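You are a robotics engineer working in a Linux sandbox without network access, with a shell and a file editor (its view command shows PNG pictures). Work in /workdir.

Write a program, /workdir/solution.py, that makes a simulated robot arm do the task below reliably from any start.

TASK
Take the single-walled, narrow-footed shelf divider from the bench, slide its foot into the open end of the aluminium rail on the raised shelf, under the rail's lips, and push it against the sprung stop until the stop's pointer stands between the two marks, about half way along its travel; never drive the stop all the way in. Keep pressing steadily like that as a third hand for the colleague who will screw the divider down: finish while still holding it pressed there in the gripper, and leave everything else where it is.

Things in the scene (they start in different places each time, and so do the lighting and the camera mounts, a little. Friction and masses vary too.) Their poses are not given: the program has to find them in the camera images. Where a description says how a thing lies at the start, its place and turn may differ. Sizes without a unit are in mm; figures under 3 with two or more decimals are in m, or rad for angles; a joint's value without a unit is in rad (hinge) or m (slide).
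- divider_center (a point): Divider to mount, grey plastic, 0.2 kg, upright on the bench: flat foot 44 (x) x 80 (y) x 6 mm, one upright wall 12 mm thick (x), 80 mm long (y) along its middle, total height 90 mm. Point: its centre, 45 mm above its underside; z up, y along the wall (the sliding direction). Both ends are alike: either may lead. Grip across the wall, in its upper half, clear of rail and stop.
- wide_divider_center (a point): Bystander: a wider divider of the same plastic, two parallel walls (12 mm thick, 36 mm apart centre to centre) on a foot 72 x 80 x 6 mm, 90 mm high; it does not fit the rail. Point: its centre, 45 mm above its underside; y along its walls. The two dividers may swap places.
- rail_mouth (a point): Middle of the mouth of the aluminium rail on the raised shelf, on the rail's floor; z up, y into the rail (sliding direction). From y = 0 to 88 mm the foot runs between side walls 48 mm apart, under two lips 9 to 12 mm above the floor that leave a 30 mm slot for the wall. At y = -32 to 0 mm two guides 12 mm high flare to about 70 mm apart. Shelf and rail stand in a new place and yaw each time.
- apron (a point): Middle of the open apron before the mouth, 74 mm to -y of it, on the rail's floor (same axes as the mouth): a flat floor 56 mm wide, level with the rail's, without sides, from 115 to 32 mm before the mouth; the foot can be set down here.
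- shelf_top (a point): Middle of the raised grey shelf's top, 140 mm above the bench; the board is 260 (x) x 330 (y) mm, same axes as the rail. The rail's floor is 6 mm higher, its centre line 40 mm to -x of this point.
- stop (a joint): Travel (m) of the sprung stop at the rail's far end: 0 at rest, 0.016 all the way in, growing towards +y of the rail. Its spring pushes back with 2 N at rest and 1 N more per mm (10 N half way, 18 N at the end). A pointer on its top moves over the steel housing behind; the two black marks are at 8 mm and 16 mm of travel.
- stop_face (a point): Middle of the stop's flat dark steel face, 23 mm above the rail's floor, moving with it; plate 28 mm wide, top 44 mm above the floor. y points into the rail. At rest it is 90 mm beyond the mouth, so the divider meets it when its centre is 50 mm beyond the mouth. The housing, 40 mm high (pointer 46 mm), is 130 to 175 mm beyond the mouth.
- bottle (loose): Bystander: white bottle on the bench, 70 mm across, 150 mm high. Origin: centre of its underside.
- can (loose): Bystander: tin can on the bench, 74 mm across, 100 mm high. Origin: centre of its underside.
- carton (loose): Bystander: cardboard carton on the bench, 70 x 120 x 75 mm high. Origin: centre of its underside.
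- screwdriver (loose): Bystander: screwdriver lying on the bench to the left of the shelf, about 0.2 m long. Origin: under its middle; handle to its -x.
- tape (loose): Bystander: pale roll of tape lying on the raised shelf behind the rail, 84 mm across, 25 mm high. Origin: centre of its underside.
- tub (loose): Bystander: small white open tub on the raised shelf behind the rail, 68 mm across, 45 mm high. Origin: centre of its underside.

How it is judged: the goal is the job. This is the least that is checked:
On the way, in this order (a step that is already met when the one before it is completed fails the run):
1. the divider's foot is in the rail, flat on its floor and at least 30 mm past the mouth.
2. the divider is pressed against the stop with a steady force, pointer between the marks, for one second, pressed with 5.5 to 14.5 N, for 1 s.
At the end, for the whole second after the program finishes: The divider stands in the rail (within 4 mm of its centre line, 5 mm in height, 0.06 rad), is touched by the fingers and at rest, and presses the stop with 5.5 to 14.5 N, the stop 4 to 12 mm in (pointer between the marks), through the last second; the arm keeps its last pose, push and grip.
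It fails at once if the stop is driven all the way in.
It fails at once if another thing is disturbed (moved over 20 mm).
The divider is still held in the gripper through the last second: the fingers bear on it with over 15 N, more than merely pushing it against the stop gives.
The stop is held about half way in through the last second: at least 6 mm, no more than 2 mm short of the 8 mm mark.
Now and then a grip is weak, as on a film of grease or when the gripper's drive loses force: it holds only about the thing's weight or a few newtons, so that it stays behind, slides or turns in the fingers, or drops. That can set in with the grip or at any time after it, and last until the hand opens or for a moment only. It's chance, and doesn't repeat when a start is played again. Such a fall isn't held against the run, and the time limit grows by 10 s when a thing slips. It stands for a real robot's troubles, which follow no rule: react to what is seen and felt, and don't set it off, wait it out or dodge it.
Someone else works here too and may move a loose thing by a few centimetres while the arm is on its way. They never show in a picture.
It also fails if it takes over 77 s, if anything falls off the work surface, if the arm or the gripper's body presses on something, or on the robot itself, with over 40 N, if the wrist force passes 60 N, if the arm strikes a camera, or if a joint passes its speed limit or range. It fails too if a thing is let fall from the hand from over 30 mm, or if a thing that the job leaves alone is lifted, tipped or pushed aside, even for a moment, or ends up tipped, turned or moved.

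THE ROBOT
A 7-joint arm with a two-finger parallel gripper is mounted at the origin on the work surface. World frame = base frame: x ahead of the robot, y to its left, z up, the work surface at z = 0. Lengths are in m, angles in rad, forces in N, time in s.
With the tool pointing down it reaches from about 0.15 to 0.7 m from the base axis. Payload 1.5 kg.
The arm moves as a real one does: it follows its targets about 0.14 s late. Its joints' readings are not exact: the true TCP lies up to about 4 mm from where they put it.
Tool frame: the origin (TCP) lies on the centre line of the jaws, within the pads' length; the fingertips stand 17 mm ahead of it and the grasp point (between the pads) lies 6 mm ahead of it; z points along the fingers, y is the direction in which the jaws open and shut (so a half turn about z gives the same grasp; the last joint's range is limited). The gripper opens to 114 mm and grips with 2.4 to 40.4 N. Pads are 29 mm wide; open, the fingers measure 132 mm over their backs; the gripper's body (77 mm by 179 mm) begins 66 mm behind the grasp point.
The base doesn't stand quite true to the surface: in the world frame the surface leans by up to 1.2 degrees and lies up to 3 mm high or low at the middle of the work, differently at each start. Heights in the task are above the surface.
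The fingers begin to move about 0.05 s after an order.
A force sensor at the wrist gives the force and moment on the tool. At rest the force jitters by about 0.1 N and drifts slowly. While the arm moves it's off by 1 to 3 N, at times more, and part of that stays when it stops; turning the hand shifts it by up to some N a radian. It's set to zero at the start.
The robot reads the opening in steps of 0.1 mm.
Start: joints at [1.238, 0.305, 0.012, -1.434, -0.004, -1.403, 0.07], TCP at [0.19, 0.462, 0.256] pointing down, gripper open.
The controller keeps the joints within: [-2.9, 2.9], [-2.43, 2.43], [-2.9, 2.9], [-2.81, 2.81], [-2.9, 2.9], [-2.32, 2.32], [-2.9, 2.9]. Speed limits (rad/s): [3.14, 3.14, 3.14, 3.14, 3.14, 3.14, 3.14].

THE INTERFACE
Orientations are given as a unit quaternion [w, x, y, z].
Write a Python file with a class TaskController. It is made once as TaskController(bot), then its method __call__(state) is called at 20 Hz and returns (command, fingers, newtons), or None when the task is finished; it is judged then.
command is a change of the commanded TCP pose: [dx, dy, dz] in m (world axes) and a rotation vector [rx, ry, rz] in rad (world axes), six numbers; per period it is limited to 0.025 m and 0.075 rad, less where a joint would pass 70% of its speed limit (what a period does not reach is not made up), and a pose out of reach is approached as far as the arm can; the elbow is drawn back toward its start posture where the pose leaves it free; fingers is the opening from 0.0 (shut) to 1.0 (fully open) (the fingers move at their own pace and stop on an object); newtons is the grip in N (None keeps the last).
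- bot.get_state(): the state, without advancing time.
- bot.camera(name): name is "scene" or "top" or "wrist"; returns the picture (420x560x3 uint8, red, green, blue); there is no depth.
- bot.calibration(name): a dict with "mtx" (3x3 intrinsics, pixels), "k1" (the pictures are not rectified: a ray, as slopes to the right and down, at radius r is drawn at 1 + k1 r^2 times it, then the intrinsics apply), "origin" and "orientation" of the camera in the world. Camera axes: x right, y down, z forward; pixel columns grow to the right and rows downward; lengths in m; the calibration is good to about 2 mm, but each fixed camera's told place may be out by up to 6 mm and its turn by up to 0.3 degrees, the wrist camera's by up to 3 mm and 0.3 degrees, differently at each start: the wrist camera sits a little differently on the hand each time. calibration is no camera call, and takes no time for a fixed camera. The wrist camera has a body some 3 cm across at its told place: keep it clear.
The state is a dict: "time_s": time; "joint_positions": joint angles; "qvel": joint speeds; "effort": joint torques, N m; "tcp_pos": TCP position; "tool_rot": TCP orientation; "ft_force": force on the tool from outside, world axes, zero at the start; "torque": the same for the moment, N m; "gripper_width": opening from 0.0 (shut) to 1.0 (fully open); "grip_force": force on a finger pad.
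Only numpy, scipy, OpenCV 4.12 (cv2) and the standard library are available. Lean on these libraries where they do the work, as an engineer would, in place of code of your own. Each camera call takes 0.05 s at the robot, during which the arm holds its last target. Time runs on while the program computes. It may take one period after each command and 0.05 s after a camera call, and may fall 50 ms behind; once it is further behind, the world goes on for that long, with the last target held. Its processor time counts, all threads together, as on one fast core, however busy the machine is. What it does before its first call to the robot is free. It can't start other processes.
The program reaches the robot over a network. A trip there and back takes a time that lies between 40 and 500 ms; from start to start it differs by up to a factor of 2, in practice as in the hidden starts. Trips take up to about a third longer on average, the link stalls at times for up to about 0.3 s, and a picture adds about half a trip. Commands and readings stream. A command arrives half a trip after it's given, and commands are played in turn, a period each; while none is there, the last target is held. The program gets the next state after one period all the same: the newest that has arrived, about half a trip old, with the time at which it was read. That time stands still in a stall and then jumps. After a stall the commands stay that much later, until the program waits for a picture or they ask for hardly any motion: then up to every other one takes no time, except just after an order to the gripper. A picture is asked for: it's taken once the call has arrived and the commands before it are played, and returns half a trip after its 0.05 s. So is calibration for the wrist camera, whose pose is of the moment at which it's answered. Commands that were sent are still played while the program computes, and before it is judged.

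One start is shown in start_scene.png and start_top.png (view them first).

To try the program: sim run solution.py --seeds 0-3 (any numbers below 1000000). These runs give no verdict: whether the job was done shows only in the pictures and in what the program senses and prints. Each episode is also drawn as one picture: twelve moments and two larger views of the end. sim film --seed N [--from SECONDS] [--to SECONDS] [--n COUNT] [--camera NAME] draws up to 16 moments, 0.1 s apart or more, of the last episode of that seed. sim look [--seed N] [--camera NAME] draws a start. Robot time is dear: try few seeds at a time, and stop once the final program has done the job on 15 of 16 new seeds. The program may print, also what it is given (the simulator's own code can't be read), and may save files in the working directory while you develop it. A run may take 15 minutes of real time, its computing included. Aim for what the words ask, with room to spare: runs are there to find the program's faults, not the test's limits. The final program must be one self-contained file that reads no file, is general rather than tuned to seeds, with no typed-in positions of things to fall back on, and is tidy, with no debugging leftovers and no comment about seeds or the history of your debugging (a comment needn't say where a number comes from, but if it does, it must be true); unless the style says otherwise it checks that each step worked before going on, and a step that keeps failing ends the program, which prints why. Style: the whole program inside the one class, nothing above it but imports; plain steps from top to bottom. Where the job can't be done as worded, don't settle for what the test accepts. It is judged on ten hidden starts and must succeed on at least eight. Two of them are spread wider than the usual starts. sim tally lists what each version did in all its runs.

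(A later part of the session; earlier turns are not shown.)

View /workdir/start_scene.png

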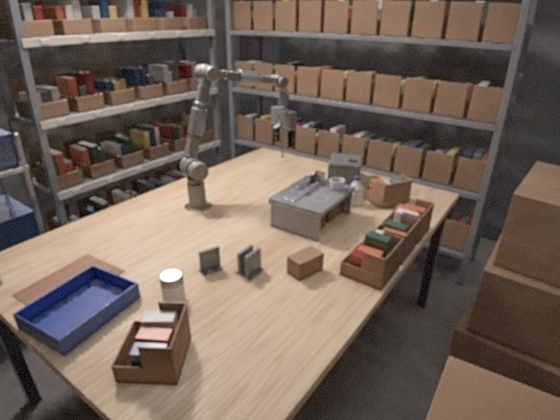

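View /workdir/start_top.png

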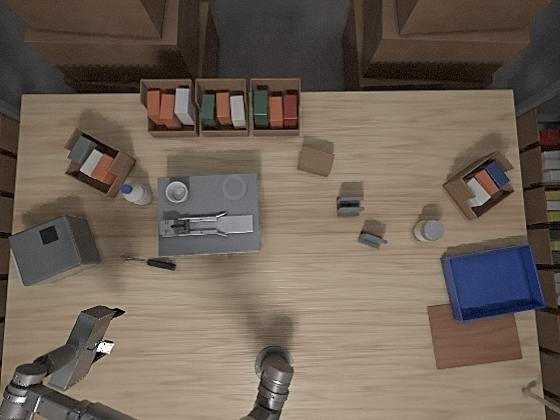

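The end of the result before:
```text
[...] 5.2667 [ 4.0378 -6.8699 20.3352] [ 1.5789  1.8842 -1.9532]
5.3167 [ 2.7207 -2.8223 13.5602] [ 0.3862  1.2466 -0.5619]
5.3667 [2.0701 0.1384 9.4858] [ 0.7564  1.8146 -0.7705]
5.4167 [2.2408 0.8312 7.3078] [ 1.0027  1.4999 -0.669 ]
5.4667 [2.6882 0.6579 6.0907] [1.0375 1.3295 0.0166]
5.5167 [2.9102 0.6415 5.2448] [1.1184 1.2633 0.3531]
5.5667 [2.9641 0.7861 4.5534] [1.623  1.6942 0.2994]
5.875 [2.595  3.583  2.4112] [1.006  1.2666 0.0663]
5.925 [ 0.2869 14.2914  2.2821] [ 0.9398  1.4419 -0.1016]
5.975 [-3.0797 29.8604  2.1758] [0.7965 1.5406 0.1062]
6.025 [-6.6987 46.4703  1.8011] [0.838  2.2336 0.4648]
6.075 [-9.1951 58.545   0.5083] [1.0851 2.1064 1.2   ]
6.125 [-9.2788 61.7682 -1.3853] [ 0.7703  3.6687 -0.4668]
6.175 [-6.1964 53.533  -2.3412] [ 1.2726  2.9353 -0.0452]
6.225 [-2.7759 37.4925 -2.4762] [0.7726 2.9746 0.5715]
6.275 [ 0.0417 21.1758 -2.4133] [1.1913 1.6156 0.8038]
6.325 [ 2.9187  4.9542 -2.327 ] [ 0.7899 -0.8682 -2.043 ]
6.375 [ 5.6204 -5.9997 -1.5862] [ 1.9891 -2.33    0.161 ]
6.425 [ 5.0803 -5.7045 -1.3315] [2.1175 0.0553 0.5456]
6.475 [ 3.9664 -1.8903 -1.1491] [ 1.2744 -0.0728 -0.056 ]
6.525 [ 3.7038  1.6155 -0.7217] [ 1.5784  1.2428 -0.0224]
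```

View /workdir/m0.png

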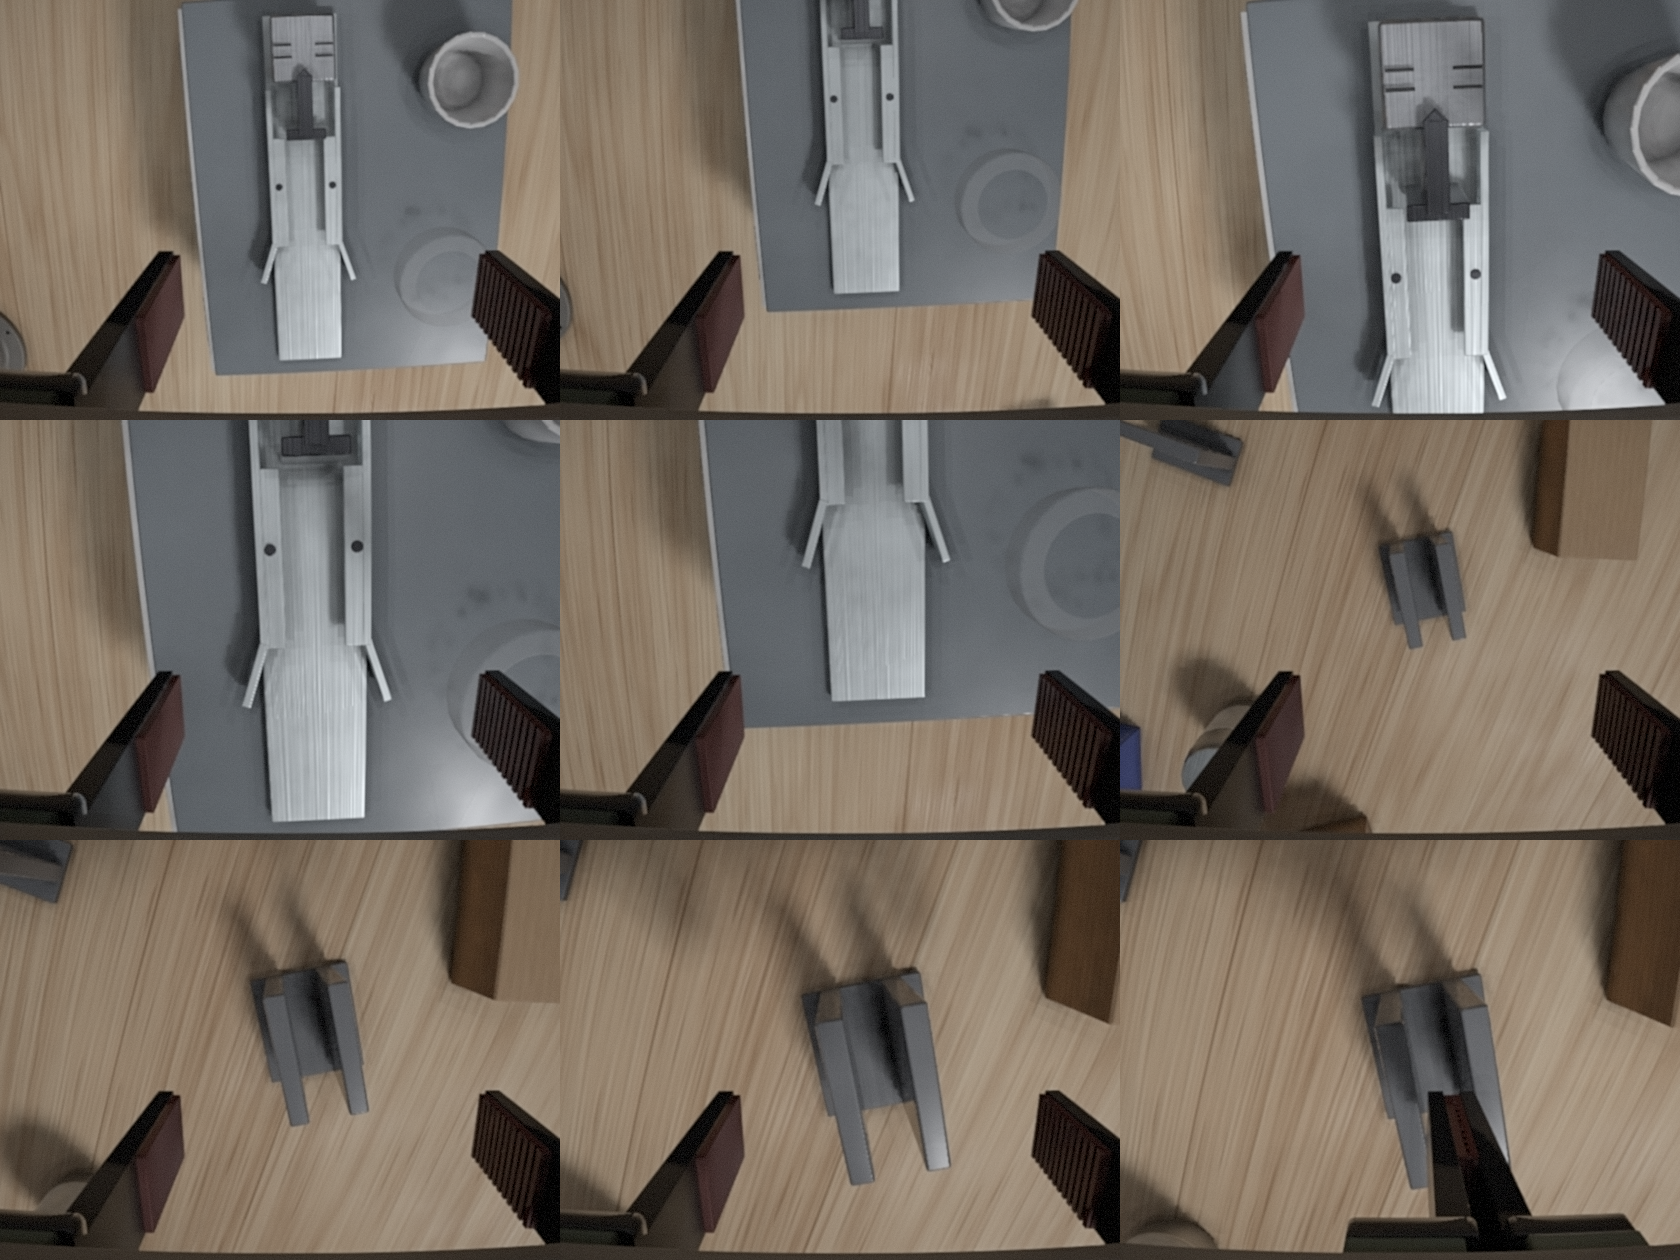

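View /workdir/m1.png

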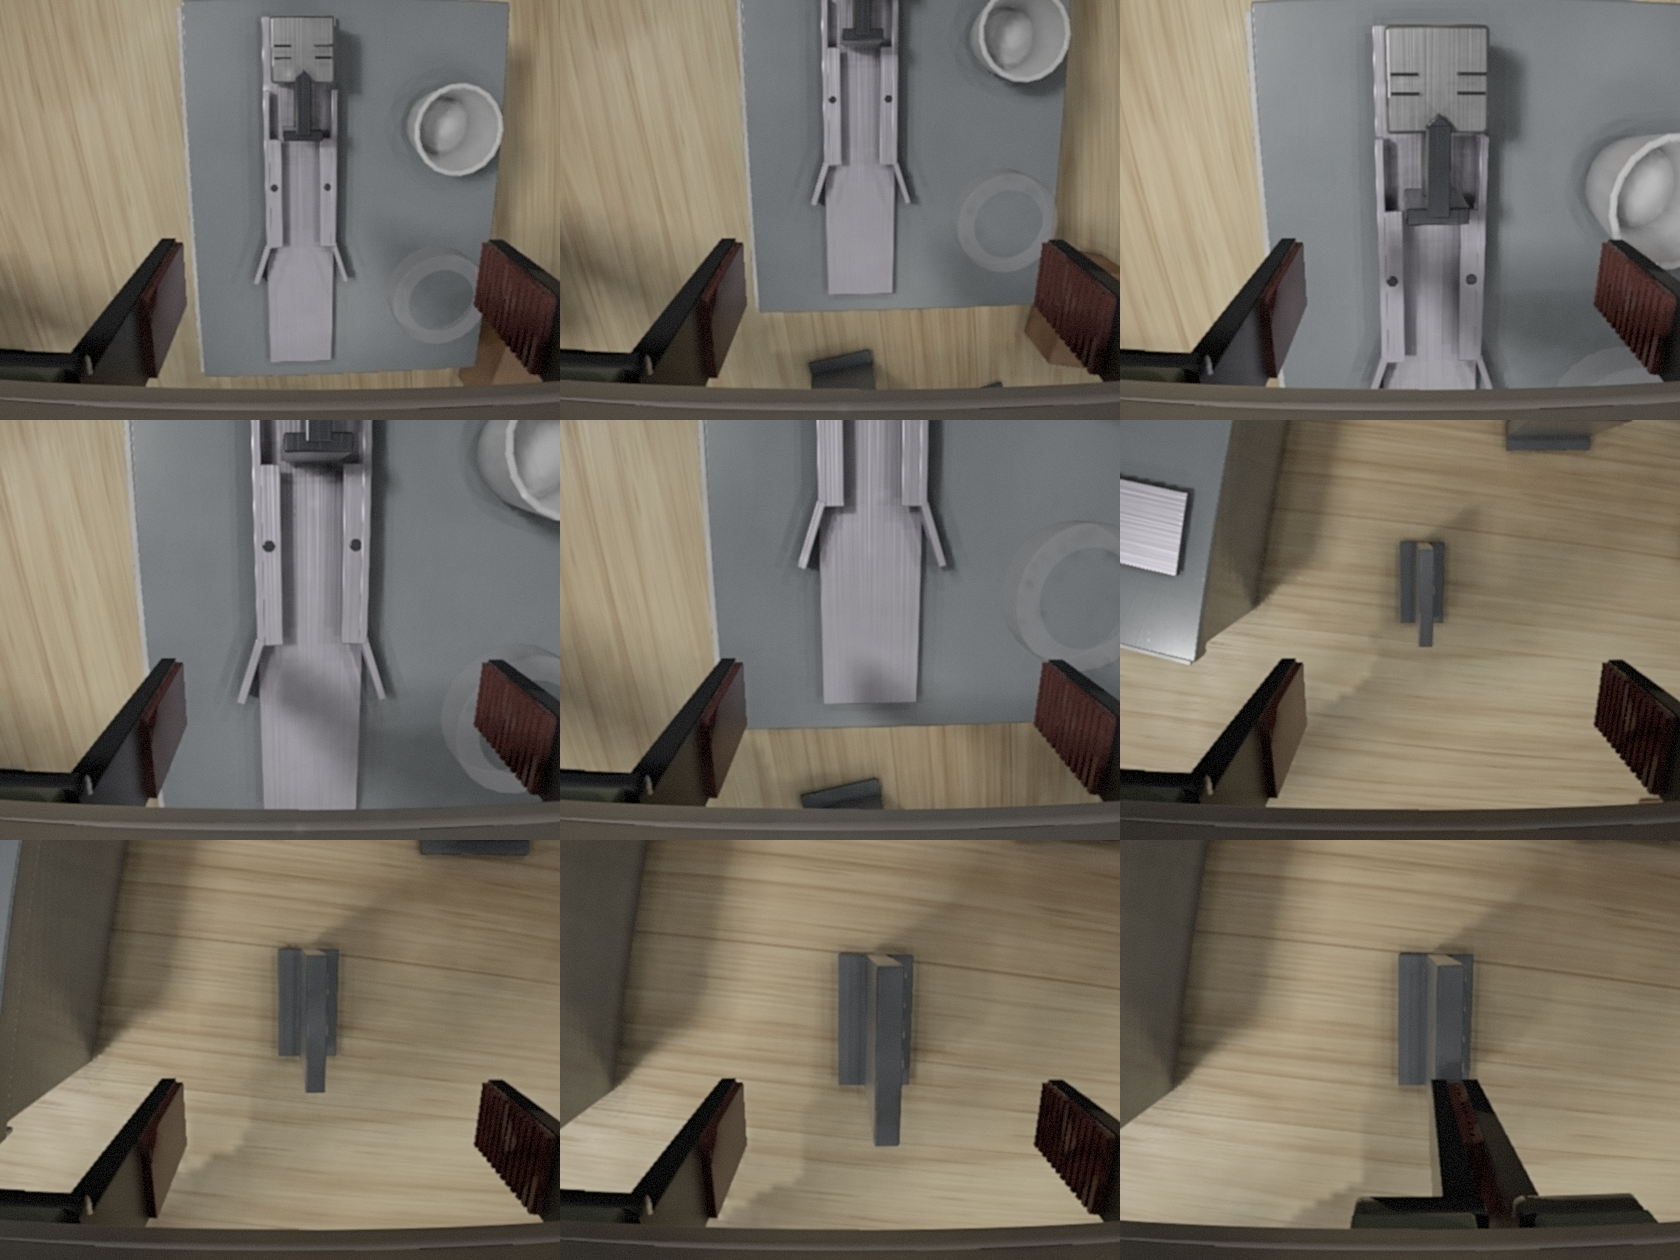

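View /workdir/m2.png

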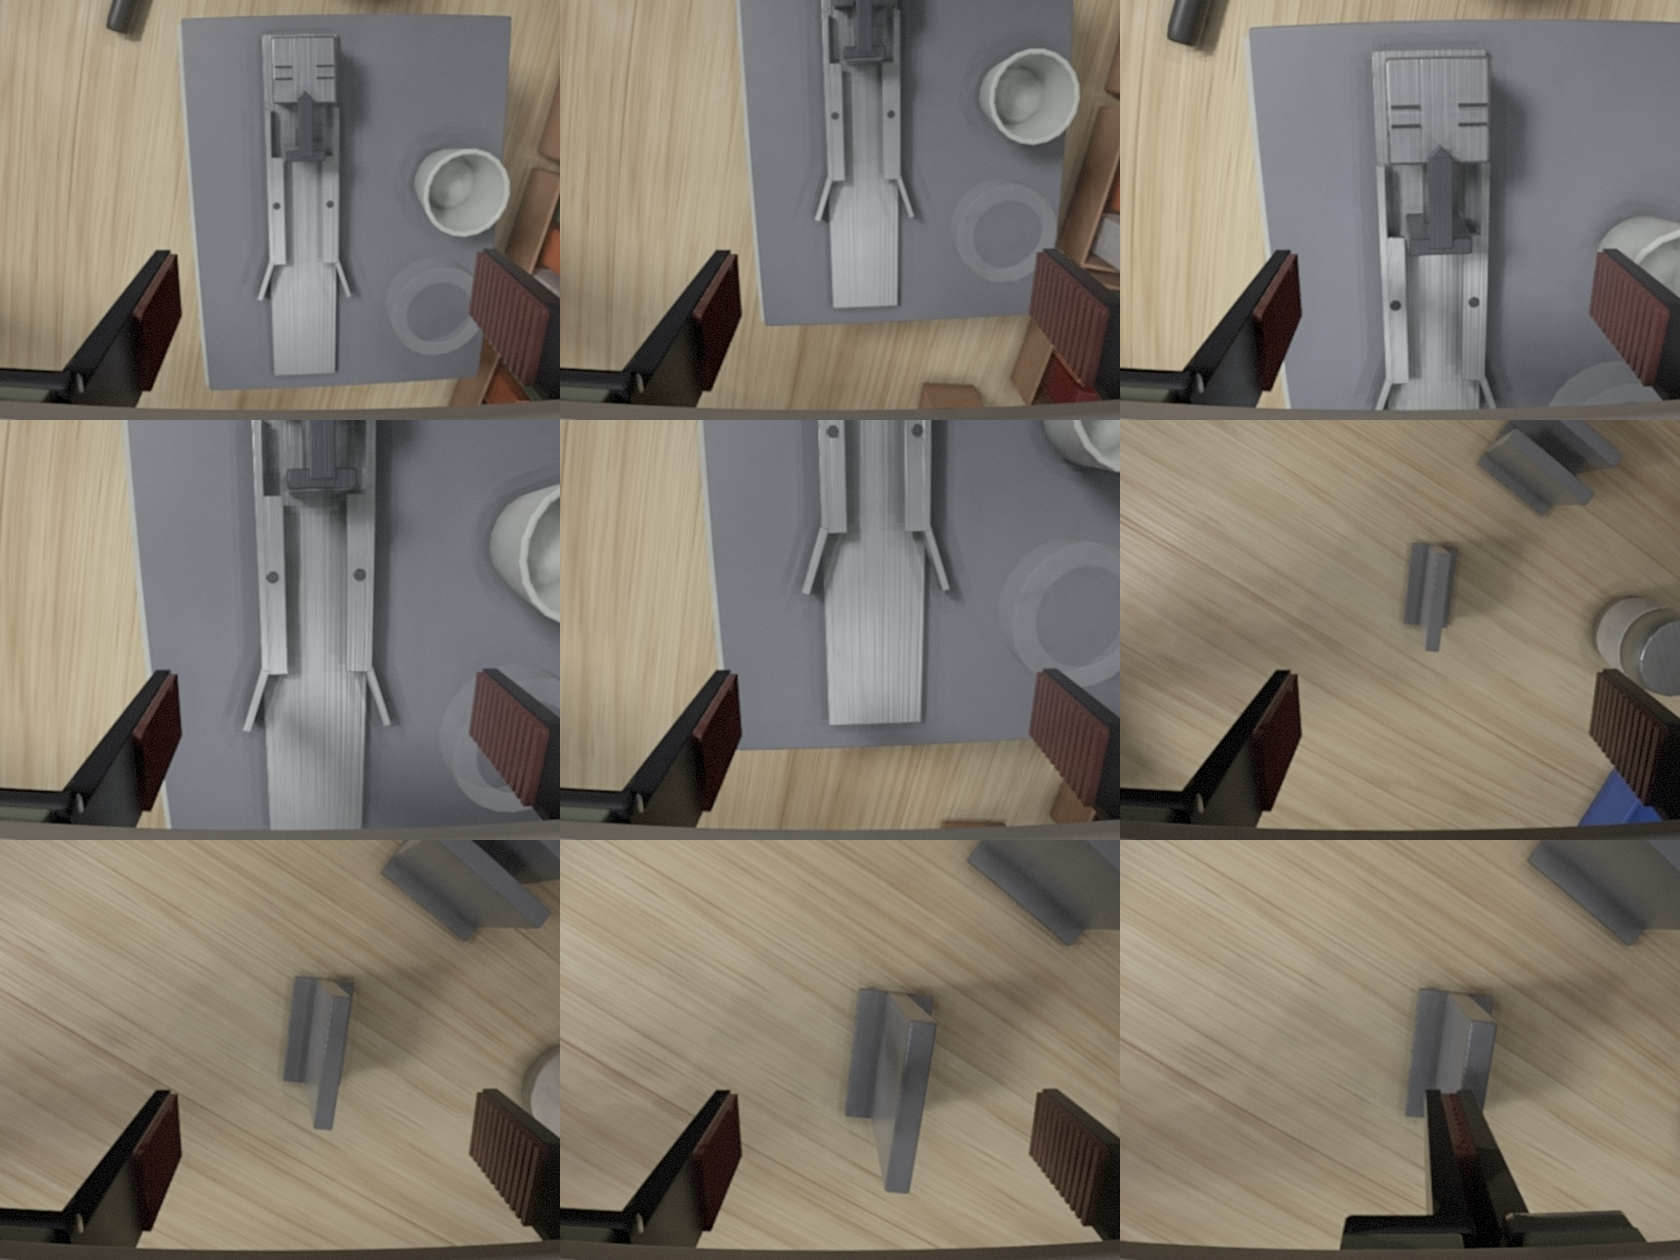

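```bash
cd /workdir; cat > vis.py <<'E'
import numpy as np,cv2,pickle,glob
from scipy.spatial.transform import Rotation as Rot
from scipy.optimize import least_squares
from scipy.ndimage import map_coordinates
np.set_printoptions(precision=4,suppress=True,linewidth=150)
def project(v,P):
    c=(P-v['t'])@v['R']; q=c[...,:2]/c[...,2:]; q=q*(1+v['k1']*(q**2).sum(-1,keepdims=True))
    return q*np.diag(v['K'])[:2]+v['K'][:2,2]
def W(p,P): return Rot.from_rotvec(p[3:]).apply(P)+p[:3]
# (a,b,bright side direction)
S=[]
for s in(-1,1):
    S+=[((28*s,-113,0),(28*s,-36,0),(-s,0,0))]
S+=[((-26,-115,0),(26,-115,0),(0,1,0))]
S+=[((170,-200,-6),(170,200,-6),(1,0,0))]
def samples(S):
    P=[];D=[];B=[]
    for a,b,n in S:
        a,b=np.array(a)/1e3,np.array(b)/1e3; L=np.linalg.norm(b-a); k=max(3,min(30,int(L/.003)))
        P+=list(np.linspace(a,b,k)); D+=[(b-a)/L]*k; B+=[n]*k
    return np.array(P),np.array(D),np.array(B,float)
def rectify(v,p,z,xr=(-50,50),yr=(-130,190),s=4):
    g=np.stack(np.meshgrid(np.arange(xr[0],xr[1],1/s),np.arange(yr[1],yr[0],-1/s)),-1)
    P=np.dstack([g,np.full(g.shape[:2],z)])/1e3
    uv=project(v,W(p,P.reshape(-1,3))).reshape(g.shape).astype('f4')
    I=cv2.remap(v['img'][...,::-1].copy(),uv,None,cv2.INTER_CUBIC)
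    for y in range(yr[0],yr[1],10): cv2.putText(I,str(y),(0,(yr[1]-y)*s),0,.35,(0,255,255)); cv2.line(I,(25,(yr[1]-y)*s),(45,(yr[1]-y)*s),(0,255,255))
    for x in range(xr[0],xr[1],10): cv2.line(I,((x-xr[0])*s,0),((x-xr[0])*s,12),(0,255,255))
    return I
if __name__=='__main__':
    out=[]
    for f,sh in zip(sorted(glob.glob('d/q_*')),[(0.45262432,0.24213812,0.05258319),(0.50901544,0.04412302,-0.12435537),(0.60072559,0.1974621,0.21406051)]):
        V,L=pickle.load(open(f,'rb')); a=sh[2]
        p=np.array([sh[0]-.04*np.cos(a),sh[1]-.04*np.sin(a),.146,0,0,a])
        out.append(rectify(V[2],p,0,(-100,180),(-180,180),2))
    cv2.imwrite('m.png',np.hstack(out))
E
python3 vis.py; python3 -c "
import pickle,cv2,glob,numpy as np
V,L=pickle.load(open('d/q_0.453_0.242.pkl','rb'))
V2,L=pickle.load(open('d/q_0.509_0.044.pkl','rb'))
cv2.imwrite('m2.png',cv2.resize(np.hstack([V[4]['img'][:420,230:400],V2[4]['img'][:420,230:400],V2[5]['img'][:420,230:400]])[...,::-1],None,fx=3.3,fy=3.3,interpolation=2))"
```

View /workdir/m.png

View /workdir/m2.png

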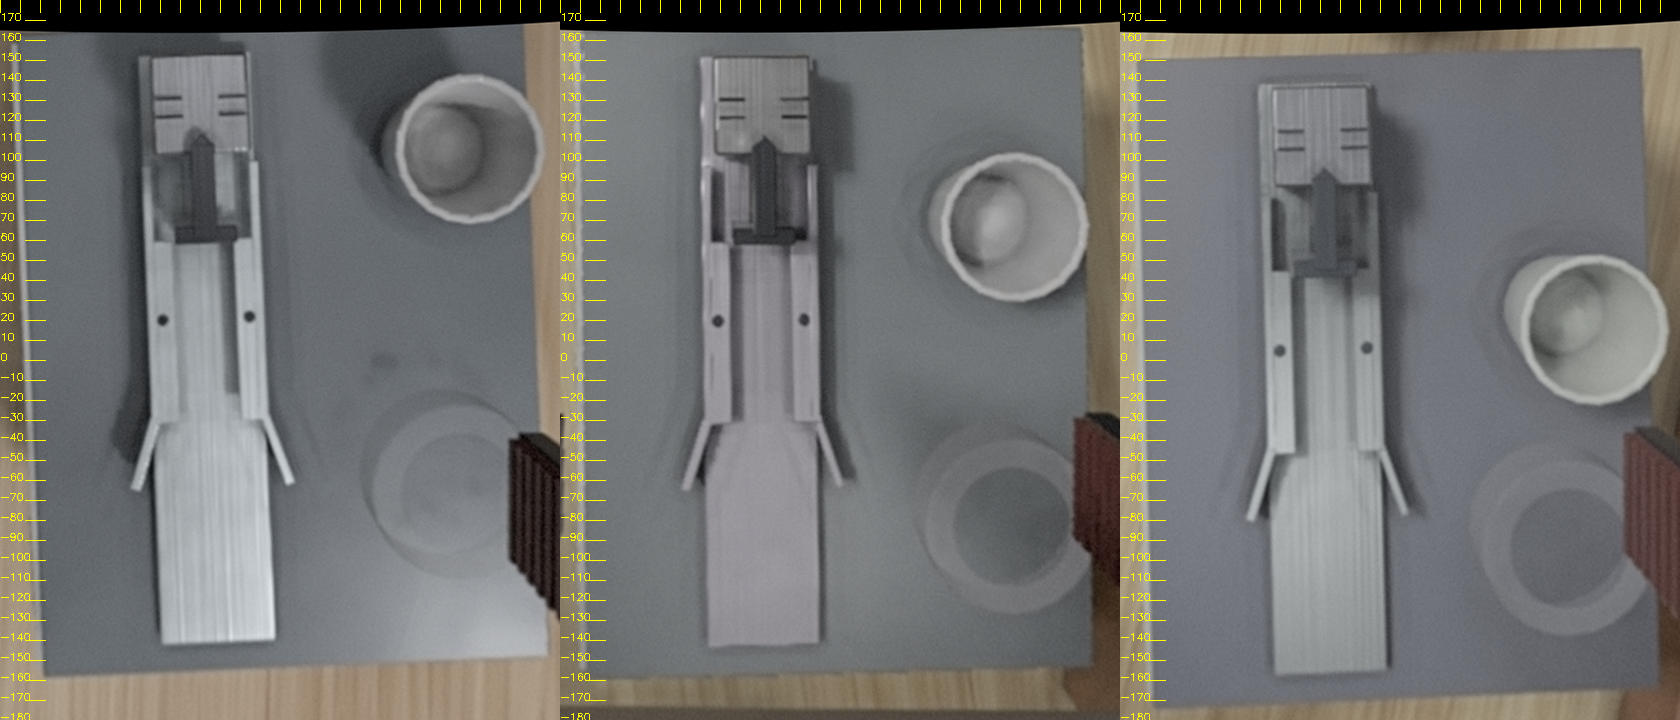

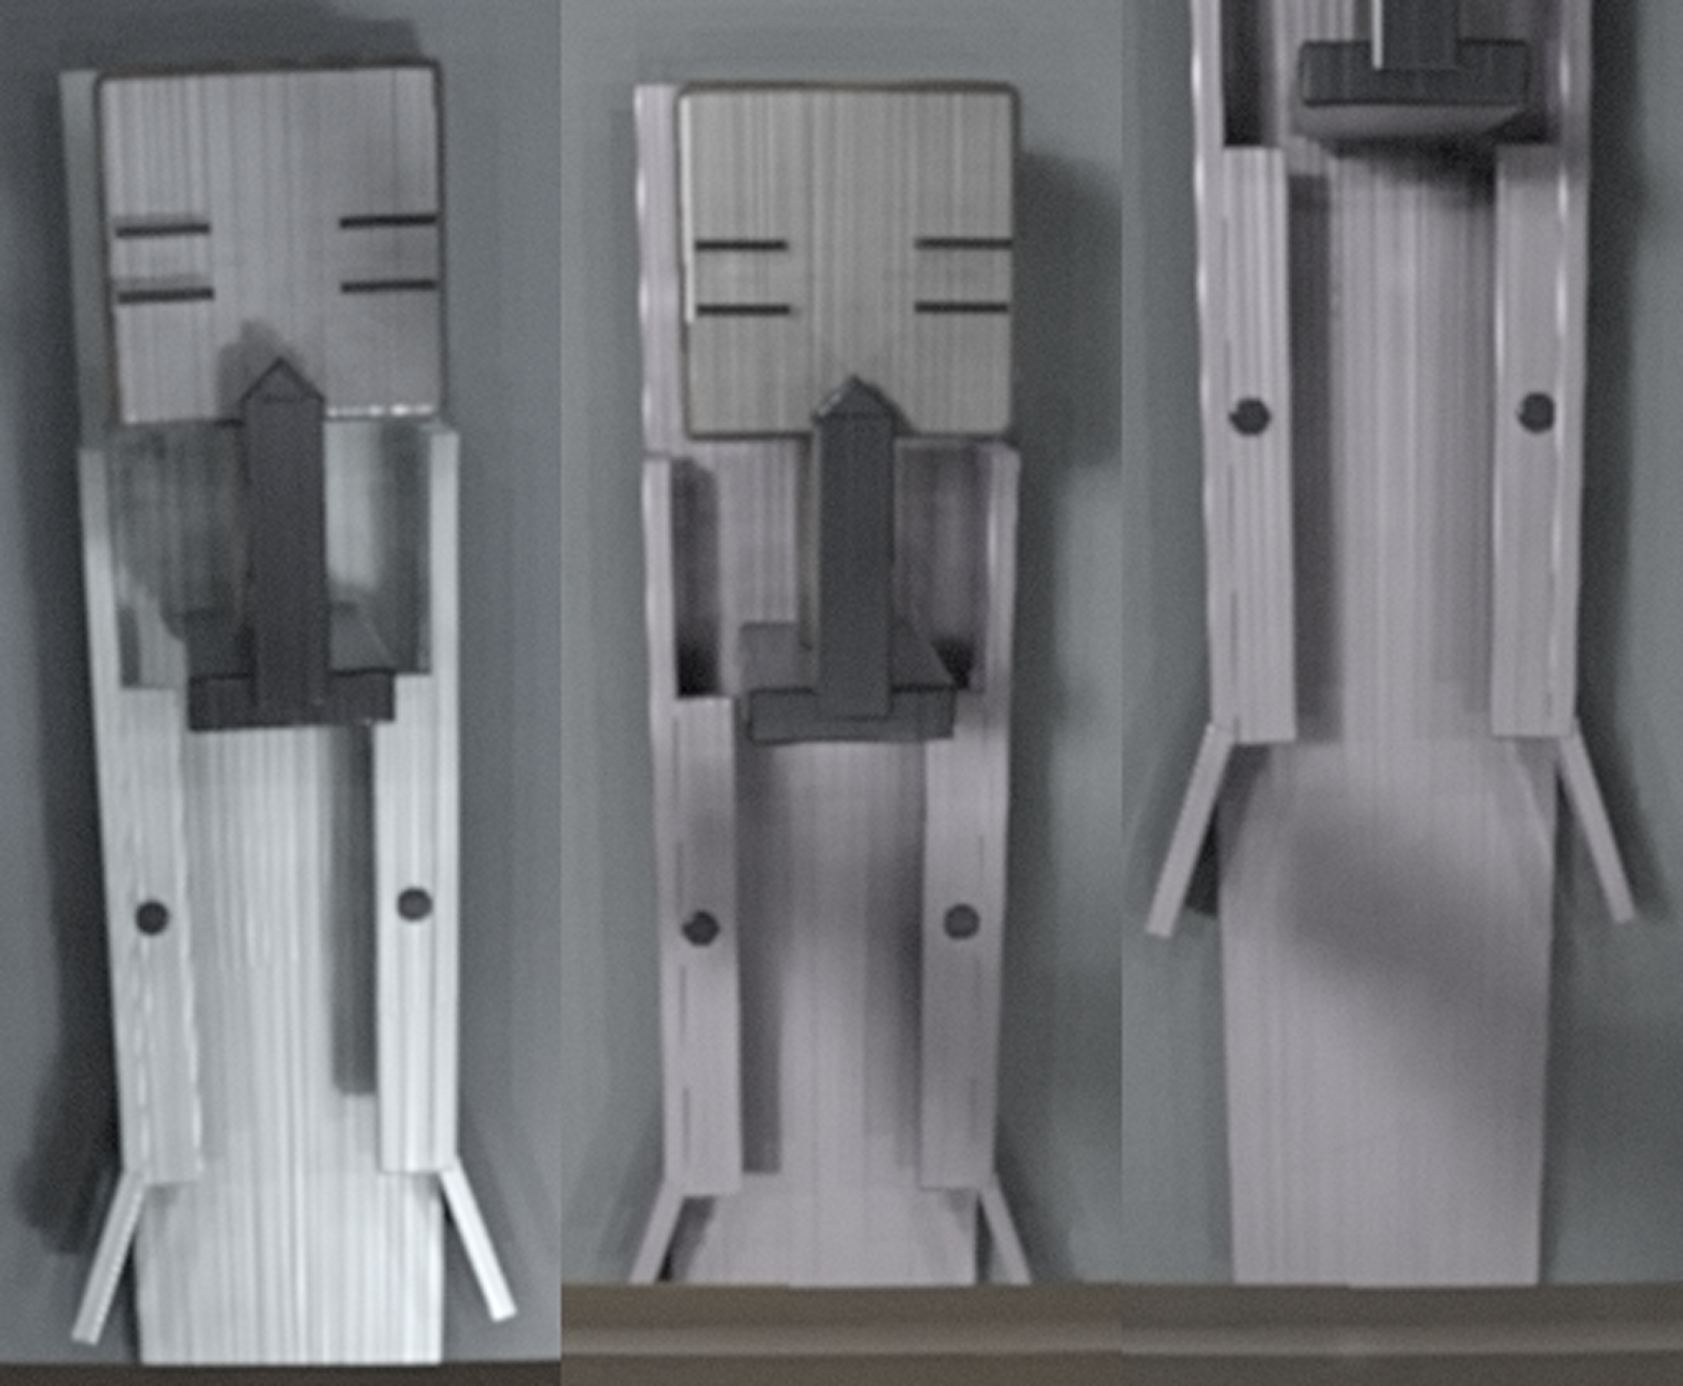

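```bash
cd /workdir; cat > v.py <<'E'
import itertools

import cv2
import numpy as np
from scipy import ndimage
from scipy.optimize import least_squares
from scipy.spatial.transform import Rotation


class TaskController:
    # Shapes in mm. Boxes are (low corner, high corner) about the middle of the underside.
    NARROW = [((-22, -40, 0), (22, 40, 6)), ((-6, -40, 6), (6, 40, 90))]
    WIDE = [((-36, -40, 0), (36, 40, 6)), ((-24, -40, 6), (-12, 40, 90)), ((12, -40, 6), (24, 40, 90))]
    # Edges about the rail's mouth: (from, to, towards the brighter side). The rail's are mirrored in x.
    RAIL_EDGES = [((28, -113, 0), (28, -36, 0), (-1, 0, 0)), ((2, -115, 0), (26, -115, 0), (0, 1, 0)),
                  ((28, 4, 12), (28, 126, 12), (-1, 0, 0)), ((15, 3, 12), (15, 80, 12), (1, 0, 0)),
                  ((16, 0, 12), (23, 0, 12), (0, 1, 0)), ((18, 88, 12), (23, 88, 12), (0, -1, 0)),
                  ((29.2, -3, 12), (38.3, -29.5, 12), (-1, 0, 0)), ((26.4, -7, 12), (34.6, -31, 12), (1, 0, 0))]
    SHELF_EDGES = [((170, -125, -6), (170, 195, -6), (1, 0, 0)), ((-85, -130, -6), (165, -130, -6), (0, -1, 0)),
                   ((-85, 200, -6), (165, 200, -6), (0, 1, 0)), ((-90, -125, -6), (-90, 195, -6), (-1, 0, 0))]

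    # ---------------------------------------------------------------- geometry

    @staticmethod
    def pose(xyz=(0, 0, 0), rotvec=(0, 0, 0)):
        matrix = np.eye(4)
        matrix[:3, :3], matrix[:3, 3] = Rotation.from_rotvec(rotvec).as_matrix(), xyz
        return matrix

    @staticmethod
    def apply(pose, points):
        return np.asarray(points) @ pose[:3, :3].T + pose[:3, 3]

    def project(self, view, points):
        local = self.apply(np.linalg.inv(view["pose"]), points)
        ray = local[..., :2] / np.maximum(local[..., 2:], 0.01)
        ray = ray * (1 + view["k1"] * np.minimum((ray ** 2).sum(-1, keepdims=True), 1.5))
        return ray * np.diag(view["mtx"])[:2] + view["mtx"][:2, 2]

    # ------------------------------------------------------------------ vision

    @staticmethod
    def sample(image, pixels):
        return ndimage.map_coordinates(image, [pixels[..., 1], pixels[..., 0]], order=1, mode="nearest")

    def make_view(self, image, calibration, pose, clear):
        red = image[..., 0].astype(np.float32)
        soft = np.log(cv2.GaussianBlur(red, (0, 0), 1.0) + 15)
        colour = np.log(cv2.GaussianBlur(image.astype(np.float32), (0, 0), 0.7) + 4)
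        return {"pose": pose, "mtx": calibration["mtx"], "k1": calibration["k1"], "red": red, "clear": clear,
                "warmth": colour[..., 0] - colour[..., 2], "slope": np.dstack(np.gradient(soft)[::-1])}

    def edge_points(self, edges, spacing=3.0):
        """Points along edges, in m, with each edge's direction and its brighter side."""
        rows = []
        for start, end, bright in np.array(edges, float):
            length = np.linalg.norm(end - start)
            for point in np.linspace(start, end, int(np.clip(length / spacing, 2, 30))):
                rows.append([point / 1000, (end - start) / length, bright])
        return np.array(rows)

    def outline(self, view, pose, boxes, spacing=3.0):
        """The edge points on the silhouette of a dark body made of boxes."""
        boxes = np.array(boxes, float)
        eye = self.apply(np.linalg.inv(pose), view["pose"][:3, 3])
        edges = []
        for box, along, i, j in itertools.product(boxes, range(3), (0, 1), (0, 1)):
            a, b = (along + 1) % 3, (along + 2) % 3
            ends, outward = box.copy(), np.zeros(3)
            ends[:, along] += (1, -1)
            ends[:, a], ends[:, b] = box[i, a], box[j, b]
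            outward[[a, b]] = 2 * i - 1, 2 * j - 1
            facing = (eye * 1000 - ends[0]) * outward
            if facing[a] * facing[b] < 0:
                edges.append([*ends, outward])
        points = self.edge_points(edges, spacing)
        ray = (points[:, 0] + 0.0005 * points[:, 2] - eye)[:, None, None]
        crossings = (boxes / 1000 - eye) / np.where(ray == 0, 1e-9, ray)
        covered = crossings.min(2).max(-1) < crossings.max(2).min(-1)
        return points[~covered.any(1)]

    def in_picture(self, view, pose, points):
        """Pixels of edge points, their normals towards the brighter side, and which can be seen."""
        pixels, ahead, aside = (self.project(view, self.apply(pose, points[:, 0] + 1e-4 * step))
                                for step in (0, points[:, 1], points[:, 2]))
        normals = (ahead - pixels)[:, ::-1] * (1, -1)
        normals *= np.sign((normals * (aside - pixels)).sum(1, keepdims=True))
        normals /= np.linalg.norm(normals, axis=1, keepdims=True) + 1e-12
        return pixels, normals, self.sample(view["clear"], pixels) > 0

    def search(self, view, pose, model, reach, step, turns):
        """Slide and turn a model over the level plane; gives the best edge score and its pose."""
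        axis = np.arange(-reach, reach + step / 2, step)
        shifts = np.array(list(itertools.product(axis, axis)))
        best = (-1.0, pose)
        for turn in turns:
            trial = pose.copy()
            trial[:3, :3] = Rotation.from_rotvec((0, 0, turn)).as_matrix() @ pose[:3, :3]
            points = model(trial)
            pixels, normals, _ = self.in_picture(view, trial, points)
            world = self.apply(trial, points[:, 0])
            rates = np.stack([self.project(view, world + 0.001 * e) - pixels for e in np.eye(3)[:2]]) * 1000
            moved = (pixels + np.tensordot(shifts, rates, 1)).astype(np.float32)
            seen = cv2.remap(view["clear"], moved, None, cv2.INTER_NEAREST)
            slope = cv2.remap(view["slope"], moved, None, cv2.INTER_LINEAR)
            across = slope[..., 0] * normals[:, 0] + slope[..., 1] * normals[:, 1]
            along = slope[..., 0] * normals[:, 1] - slope[..., 1] * normals[:, 0]
            scores = (np.tanh((across - np.abs(along)).clip(0) / 0.04) * seen).mean(1)
            if scores.max() > best[0]:
                trial[:2, 3] += shifts[scores.argmax()]
                best = (scores.max(), trial)
        return best

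    def refine(self, view, start, model, freedom, radii=(6, 4, 2.5, 2)):
        """Pull a model onto the picture's edges. Gives its pose and the share of its edges found.

        freedom: how far the start may be out along (m) and about (rad) its own axes.
        """
        change, freedom = np.zeros(6), np.array(freedom)
        moved = lambda c: start @ self.pose(*np.split(c * freedom, 2))
        for radius in radii:
            points = model(moved(change))
            pixels, normals, seen = self.in_picture(view, moved(change), points)
            points, pixels, normals = points[seen, 0], pixels[seen], normals[seen]
            if len(points) < 10:
                return start, 0.0
            offsets = np.arange(-radius - 2, radius + 2.1, 0.25)
            profile = self.sample(view["red"], pixels[:, None] + offsets[:, None] * normals[:, None])
            rise = ndimage.gaussian_filter1d(profile, 2.5, order=1) * 4 / (profile.mean(1, keepdims=True) + 15)
            peak = (rise * np.exp(-0.5 * (offsets / radius) ** 2)).argmax(1)
            for _ in range(3):
                around = np.clip(peak[:, None] + (-1, 0, 1), 0, len(offsets) - 1)
                peak = around[np.arange(len(peak)), np.take_along_axis(rise, around, 1).argmax(1)]
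            weight = np.clip(rise[np.arange(len(peak)), peak] / 0.05, 0, 1)
            found = pixels + offsets[peak, None] * normals
            miss = lambda c: ((self.project(view, self.apply(moved(c), points)) - found) * normals).sum(1)
            scale = radius / 4
            cost = lambda c: np.r_[weight * np.arctan(miss(c) / scale) * scale / 0.5, c]
            change = least_squares(cost, change, max_nfev=8).x
        self.dbg = (points, pixels, found, miss(change), weight)
        return moved(change), np.mean((np.abs(miss(change)) < 1) & (weight > 0.4))

    def bench_map(self, view, image, height):
        """A picture redrawn on a level plane within the arm's reach, 4 mm to a cell."""
        grid = np.stack(np.meshgrid(np.arange(0, 0.9, 0.004), np.arange(-0.75, 0.75, 0.004), [height],
                                    indexing="ij"), -1)[:, :, 0]
        pixels = self.project(view, grid).astype(np.float32)
        return grid, cv2.remap(image, pixels, None, cv2.INTER_LINEAR)

    def find_shelf(self, view):
        """The rail's mouth, roughly, from the grey board in the top picture."""
        grid, warmth = self.bench_map(view, view["warmth"], 0.14)
        grey = np.clip((np.median(warmth) - warmth) / 0.25, 0, 1)
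        grey[np.linalg.norm(grid[..., :2], axis=-1) > 0.9] = 0
        x, y = np.mgrid[-60:61, -60:61] * 0.004
        best = (-1.0, None)
        for yaw in np.radians(np.arange(-90, 90, 3)):
            out = np.maximum(np.abs(x * np.cos(yaw) + y * np.sin(yaw)) - 0.13,
                             np.abs(y * np.cos(yaw) - x * np.sin(yaw)) - 0.165)
            inside, rim = out < 0, (out >= 0) & (out < 0.02)
            score = cv2.filter2D(grey, -1, inside / inside.sum() - rim / rim.sum(), borderType=cv2.BORDER_CONSTANT)
            if score.max() > best[0]:
                best = (score.max(), self.pose(grid.reshape(-1, 3)[score.argmax()], (0, 0, yaw)))
        either_way = [best[1] @ self.pose(rotvec=(0, 0, turn)) @ self.pose((-0.04, -0.035, 0.006)) for turn in (0, np.pi)]
        fits = [self.search(view, pose, lambda _: self.rail_points, 0.012, 0.002, np.radians(np.arange(-3, 4)))
                for pose in either_way]
        self.dbg=(best[0],[f[0] for f in fits])
        return max(fits, key=lambda fit: fit[0])[1] if best[0] > 0.4 else None

    def grey_spots(self, view):
        """Places on the bench, clear of the shelf, that are darker and greyer than the wood."""
        grid, red = self.bench_map(view, view["red"], 0.03)
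        _, warmth = self.bench_map(view, view["warmth"], 0.03)
        _, clear = self.bench_map(view, view["clear"], 0.03)
        wood = np.median(warmth[clear > 0])
        dark = np.clip(1 - red / np.median(red[clear > 0]), 0, 0.4) / 0.4
        strength = dark * np.clip((wood - warmth + 0.05) / 0.25, 0, 1) * clear
        strength = cv2.GaussianBlur(strength, (0, 0), 4) - cv2.GaussianBlur(strength, (0, 0), 14)
        on_shelf = self.apply(np.linalg.inv(self.rail), grid)[..., :2] - (0.04, 0.035)
        radius = np.linalg.norm(grid[..., :2], axis=-1)
        peaks = ((strength == ndimage.maximum_filter(strength, 11)) & (strength > 0.06) & (radius > 0.17)
                 & (radius < 0.8) & (np.abs(on_shelf) > (0.155, 0.19)).any(-1))
        return grid[peaks][np.argsort(-strength[peaks])[:10], :2]

    def __init__(self):
        rail = self.edge_points(self.RAIL_EDGES)
        self.rail_points = np.vstack([rail, rail * (-1, 1, 1)])
        self.shelf_points = np.vstack([self.rail_points, self.edge_points(self.SHELF_EDGES)])
E
cat > t.py <<'E'
import pickle,glob,time,sys
from v import *
np.set_printoptions(precision=2,suppress=True,linewidth=170)
T=TaskController()
def mk(v):
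    P=np.eye(4);P[:3,:3]=v['R'];P[:3,3]=v['t']; clear=np.zeros((420,560),'f4'); clear[3:-3,3:-3]=1
    if v['tag'] not in('top',):
        clear[380:]=0; cv2.fillPoly(clear,[np.array([(145,232),(195,232),(195,330),(160,420),(0,420),(0,340),(60,340)]),np.array([(465,232),(520,232),(560,260),(560,420),(520,420),(460,320)])],0)
    w=T.make_view(v['img'],dict(mtx=v['K'],k1=v['k1']),P,clear); w['img']=v['img']; return w
def six(P): return np.r_[P[:3,3]*1000,np.degrees(Rotation.from_matrix(P[:3,:3]).as_euler('xyz'))]
def draw(w,pose,pts,I=None,col=(0,255,0),s=1):
    if I is None: I=cv2.resize(w['img'][...,::-1],None,fx=s,fy=s,interpolation=2)
    for p in T.project(w,T.apply(pose,pts[:,0])): cv2.circle(I,tuple(((p+.5)*s).astype(int).tolist()),0 if s==1 else 1,col,-1)
    return I
if __name__=='__main__':
  for f in sorted(glob.glob('d/q_*')):
    V,L=pickle.load(open(f,'rb'))
    t=time.process_time();r=T.find_shelf(mk(V[0]));print(six(r),T.dbg,time.process_time()-t)
    for i,v in enumerate(V[2:7]):
        w=mk(v);t=time.process_time()
        if i==0: sc,r=T.search(w,r,lambda _:T.shelf_points,.024,.002,np.radians(np.arange(-3,4)));print(sc)
        r,q=T.refine(w,r,lambda _:T.shelf_points,[.01,.01,.01,.02,.02,.05]);print(six(r),q,time.process_time()-t)
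        pts,_,_,miss,wt=T.dbg; out=[]
        for e in [(e,s) for e in T.RAIL_EDGES for s in(1,-1)]+[(e,1) for e in T.SHELF_EDGES]:
            ep=T.edge_points([e[0]])[:,0]*(e[1],1,1); m=(np.abs(pts[:,None]-ep).sum(-1).min(1)<1e-9)&(wt>.4)
            out.append(np.median(miss[m]) if m.any() else np.nan)
        print('      ',np.array(out))
E
python3 t.py
```

```text
[417.89 212.95 146.     0.     0.     4.  ] (np.float32(0.7785585), [np.float64(0.7749818178942958), np.float64(0.14663553858827652)]) 0.29801840700000004
0.7105781533461378
[417.88 217.34 147.29  -1.68  -0.05   5.34] 0.7619047619047619 0.10545024199999986
       [ 0.26  0.1  -0.12 -0.03  0.22  0.19  0.02  0.03  3.2   3.06 -3.96 -3.97 -0.17  0.27  0.41  1.22  1.58 -2.39   nan  1.01]
[414.65 212.92 146.61  -1.92   0.59   5.  ] 0.7928571428571428 0.03474560999999987
       [-0.03 -0.03  0.03 -0.08  0.22  0.25  0.02 -0.5   3.27  2.91 -3.09 -3.48  0.14  0.64  0.11  0.98  0.88 -2.76   nan  1.04]
[417.29 216.58 146.21  -0.63  -0.74   5.38] 0.9383561643835616 0.02944325400000003
       [  nan   nan   nan   nan  0.01 -0.01 -0.01  0.01  2.62  3.09 -0.87 -0.13  0.22  0.35  0.28  0.65   nan   nan   nan  0.04]
[414.78 213.92 146.49  -0.63  -0.65   5.06] 0.9282051282051282 0.030970916000000015
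       [ 0.01 -0.01   nan   nan -0.01 -0.01 -0.24 -0.49  3.35  3.62 -0.89   nan  0.22 -0.06  0.02  1.81   nan   nan   nan  0.23]
[415.26 212.81 144.91  -0.37  -0.78   5.1 ] 0.7401129943502824 0.02973894399999999
       [-0.08  0.08 -0.13  0.13 -0.03 -0.11 -0.23 -0.19  0.94  0.79   nan   nan  1.4   1.33 -1.79  0.18   nan -1.23   nan  0.27]
[468.56  23.37 146.     0.     0.    -7.  ] (np.float32(0.8149741), [np.float64(0.8468507376154548), np.float64(0.25005620498884135)]) 0.28333366699999996
0.6760783844920627
[466.45  23.24 144.96  -1.18   0.79  -6.42] 0.8435374149659864 0.08616237499999979
       [-0.5   0.02  0.23  0.24  0.01  0.13 -0.26 -0.    0.81  1.32 -2.03 -2.53  0.49  0.98 -0.49 -0.23  0.07 -3.34   nan  0.19]
[464.97  19.08 145.43  -0.12   0.54  -6.69] 0.7921146953405018 0.03285462799999972
       [-0.15  0.02 -0.05  0.22  0.18 -0.01  0.22  0.01 -0.06 -0.3  -0.37 -0.37  1.23  1.67 -0.97 -0.66  0.22 -3.23   nan  0.05]
[466.41  21.31 143.95  -0.22   0.58  -6.41] 0.8794326241134752 0.026557141000000062
       [  nan   nan   nan   nan  0.01 -0.26 -0.26 -0.24  0.24  0.62 -0.45 -0.08  1.4   1.49 -1.52 -0.99   nan   nan   nan  0.01]
[465.92  24.66 144.7    0.23   0.5   -6.49] 0.9387755102040817 0.02792661299999999
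       [ 0.01  0.     nan   nan  0.01 -0.23 -0.   -0.26   nan   nan   nan -0.28 -0.02  0.25  0.02  0.75   nan   nan   nan -0.  ]
[465.85  22.86 145.03   0.11   0.62  -6.79] 0.7640449438202247 0.028586592999999993
       [ 0.05  0.   -2.86   nan  0.26 -0.24  0.24 -0.01   nan   nan   nan   nan -0.08  0.41  0.09  0.84   nan -0.27   nan  0.03]
[570.15 161.45 146.     0.     0.    13.  ] (np.float32(0.83537143), [np.float64(0.8234134121022593), np.float64(0.33686411578412245)]) 0.2575449670000003
0.7071276831741121
[571.94 151.07 146.45  -0.96   0.97  13.8 ] 0.801948051948052 0.09071230599999991
       [-0.25  0.01  0.02  0.27  0.21  0.01 -0.23 -0.26  1.55  1.8  -2.29 -2.41  0.26  0.53 -0.51 -0.03  0.06 -2.81   nan  0.16]
[571.98 147.23 146.5   -0.19   0.53  13.63] 0.7902097902097902 0.029988055000000013
       [-0.22 -0.04 -0.04  0.1   0.16  0.18  0.05  0.02 -0.36  0.01 -0.26 -0.16  1.06  1.15 -1.09 -0.4   1.59 -2.89   nan  0.13]
[573.   148.09 145.5   -0.61   1.01  13.72] 0.7933333333333333 0.026549571000000327
       [  nan   nan   nan   nan -0.03 -0.21 -0.22 -0.54   nan   nan  1.25  0.14   nan   nan   nan   nan   nan   nan   nan -0.02]
[571.47 150.54 145.6    0.81   0.6   13.67] 0.9585492227979274 0.02885501299999982
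       [-0.18  0.05   nan   nan  0.01 -0.04 -0.51 -0.25  3.4   3.37   nan -0.55  0.23 -0.01 -0.22  0.51   nan   nan   nan  0.09]
[571.41 147.95 146.19  -1.26   0.19  13.54] 0.743455497382199 0.028386562000000115
       [-1.56 -0.2  -0.    0.24  0.18 -0.13  0.22  0.02  3.04  3.14   nan   nan -0.05  0.97 -0.07 -0.22   nan  0.67   nan  0.09]
```

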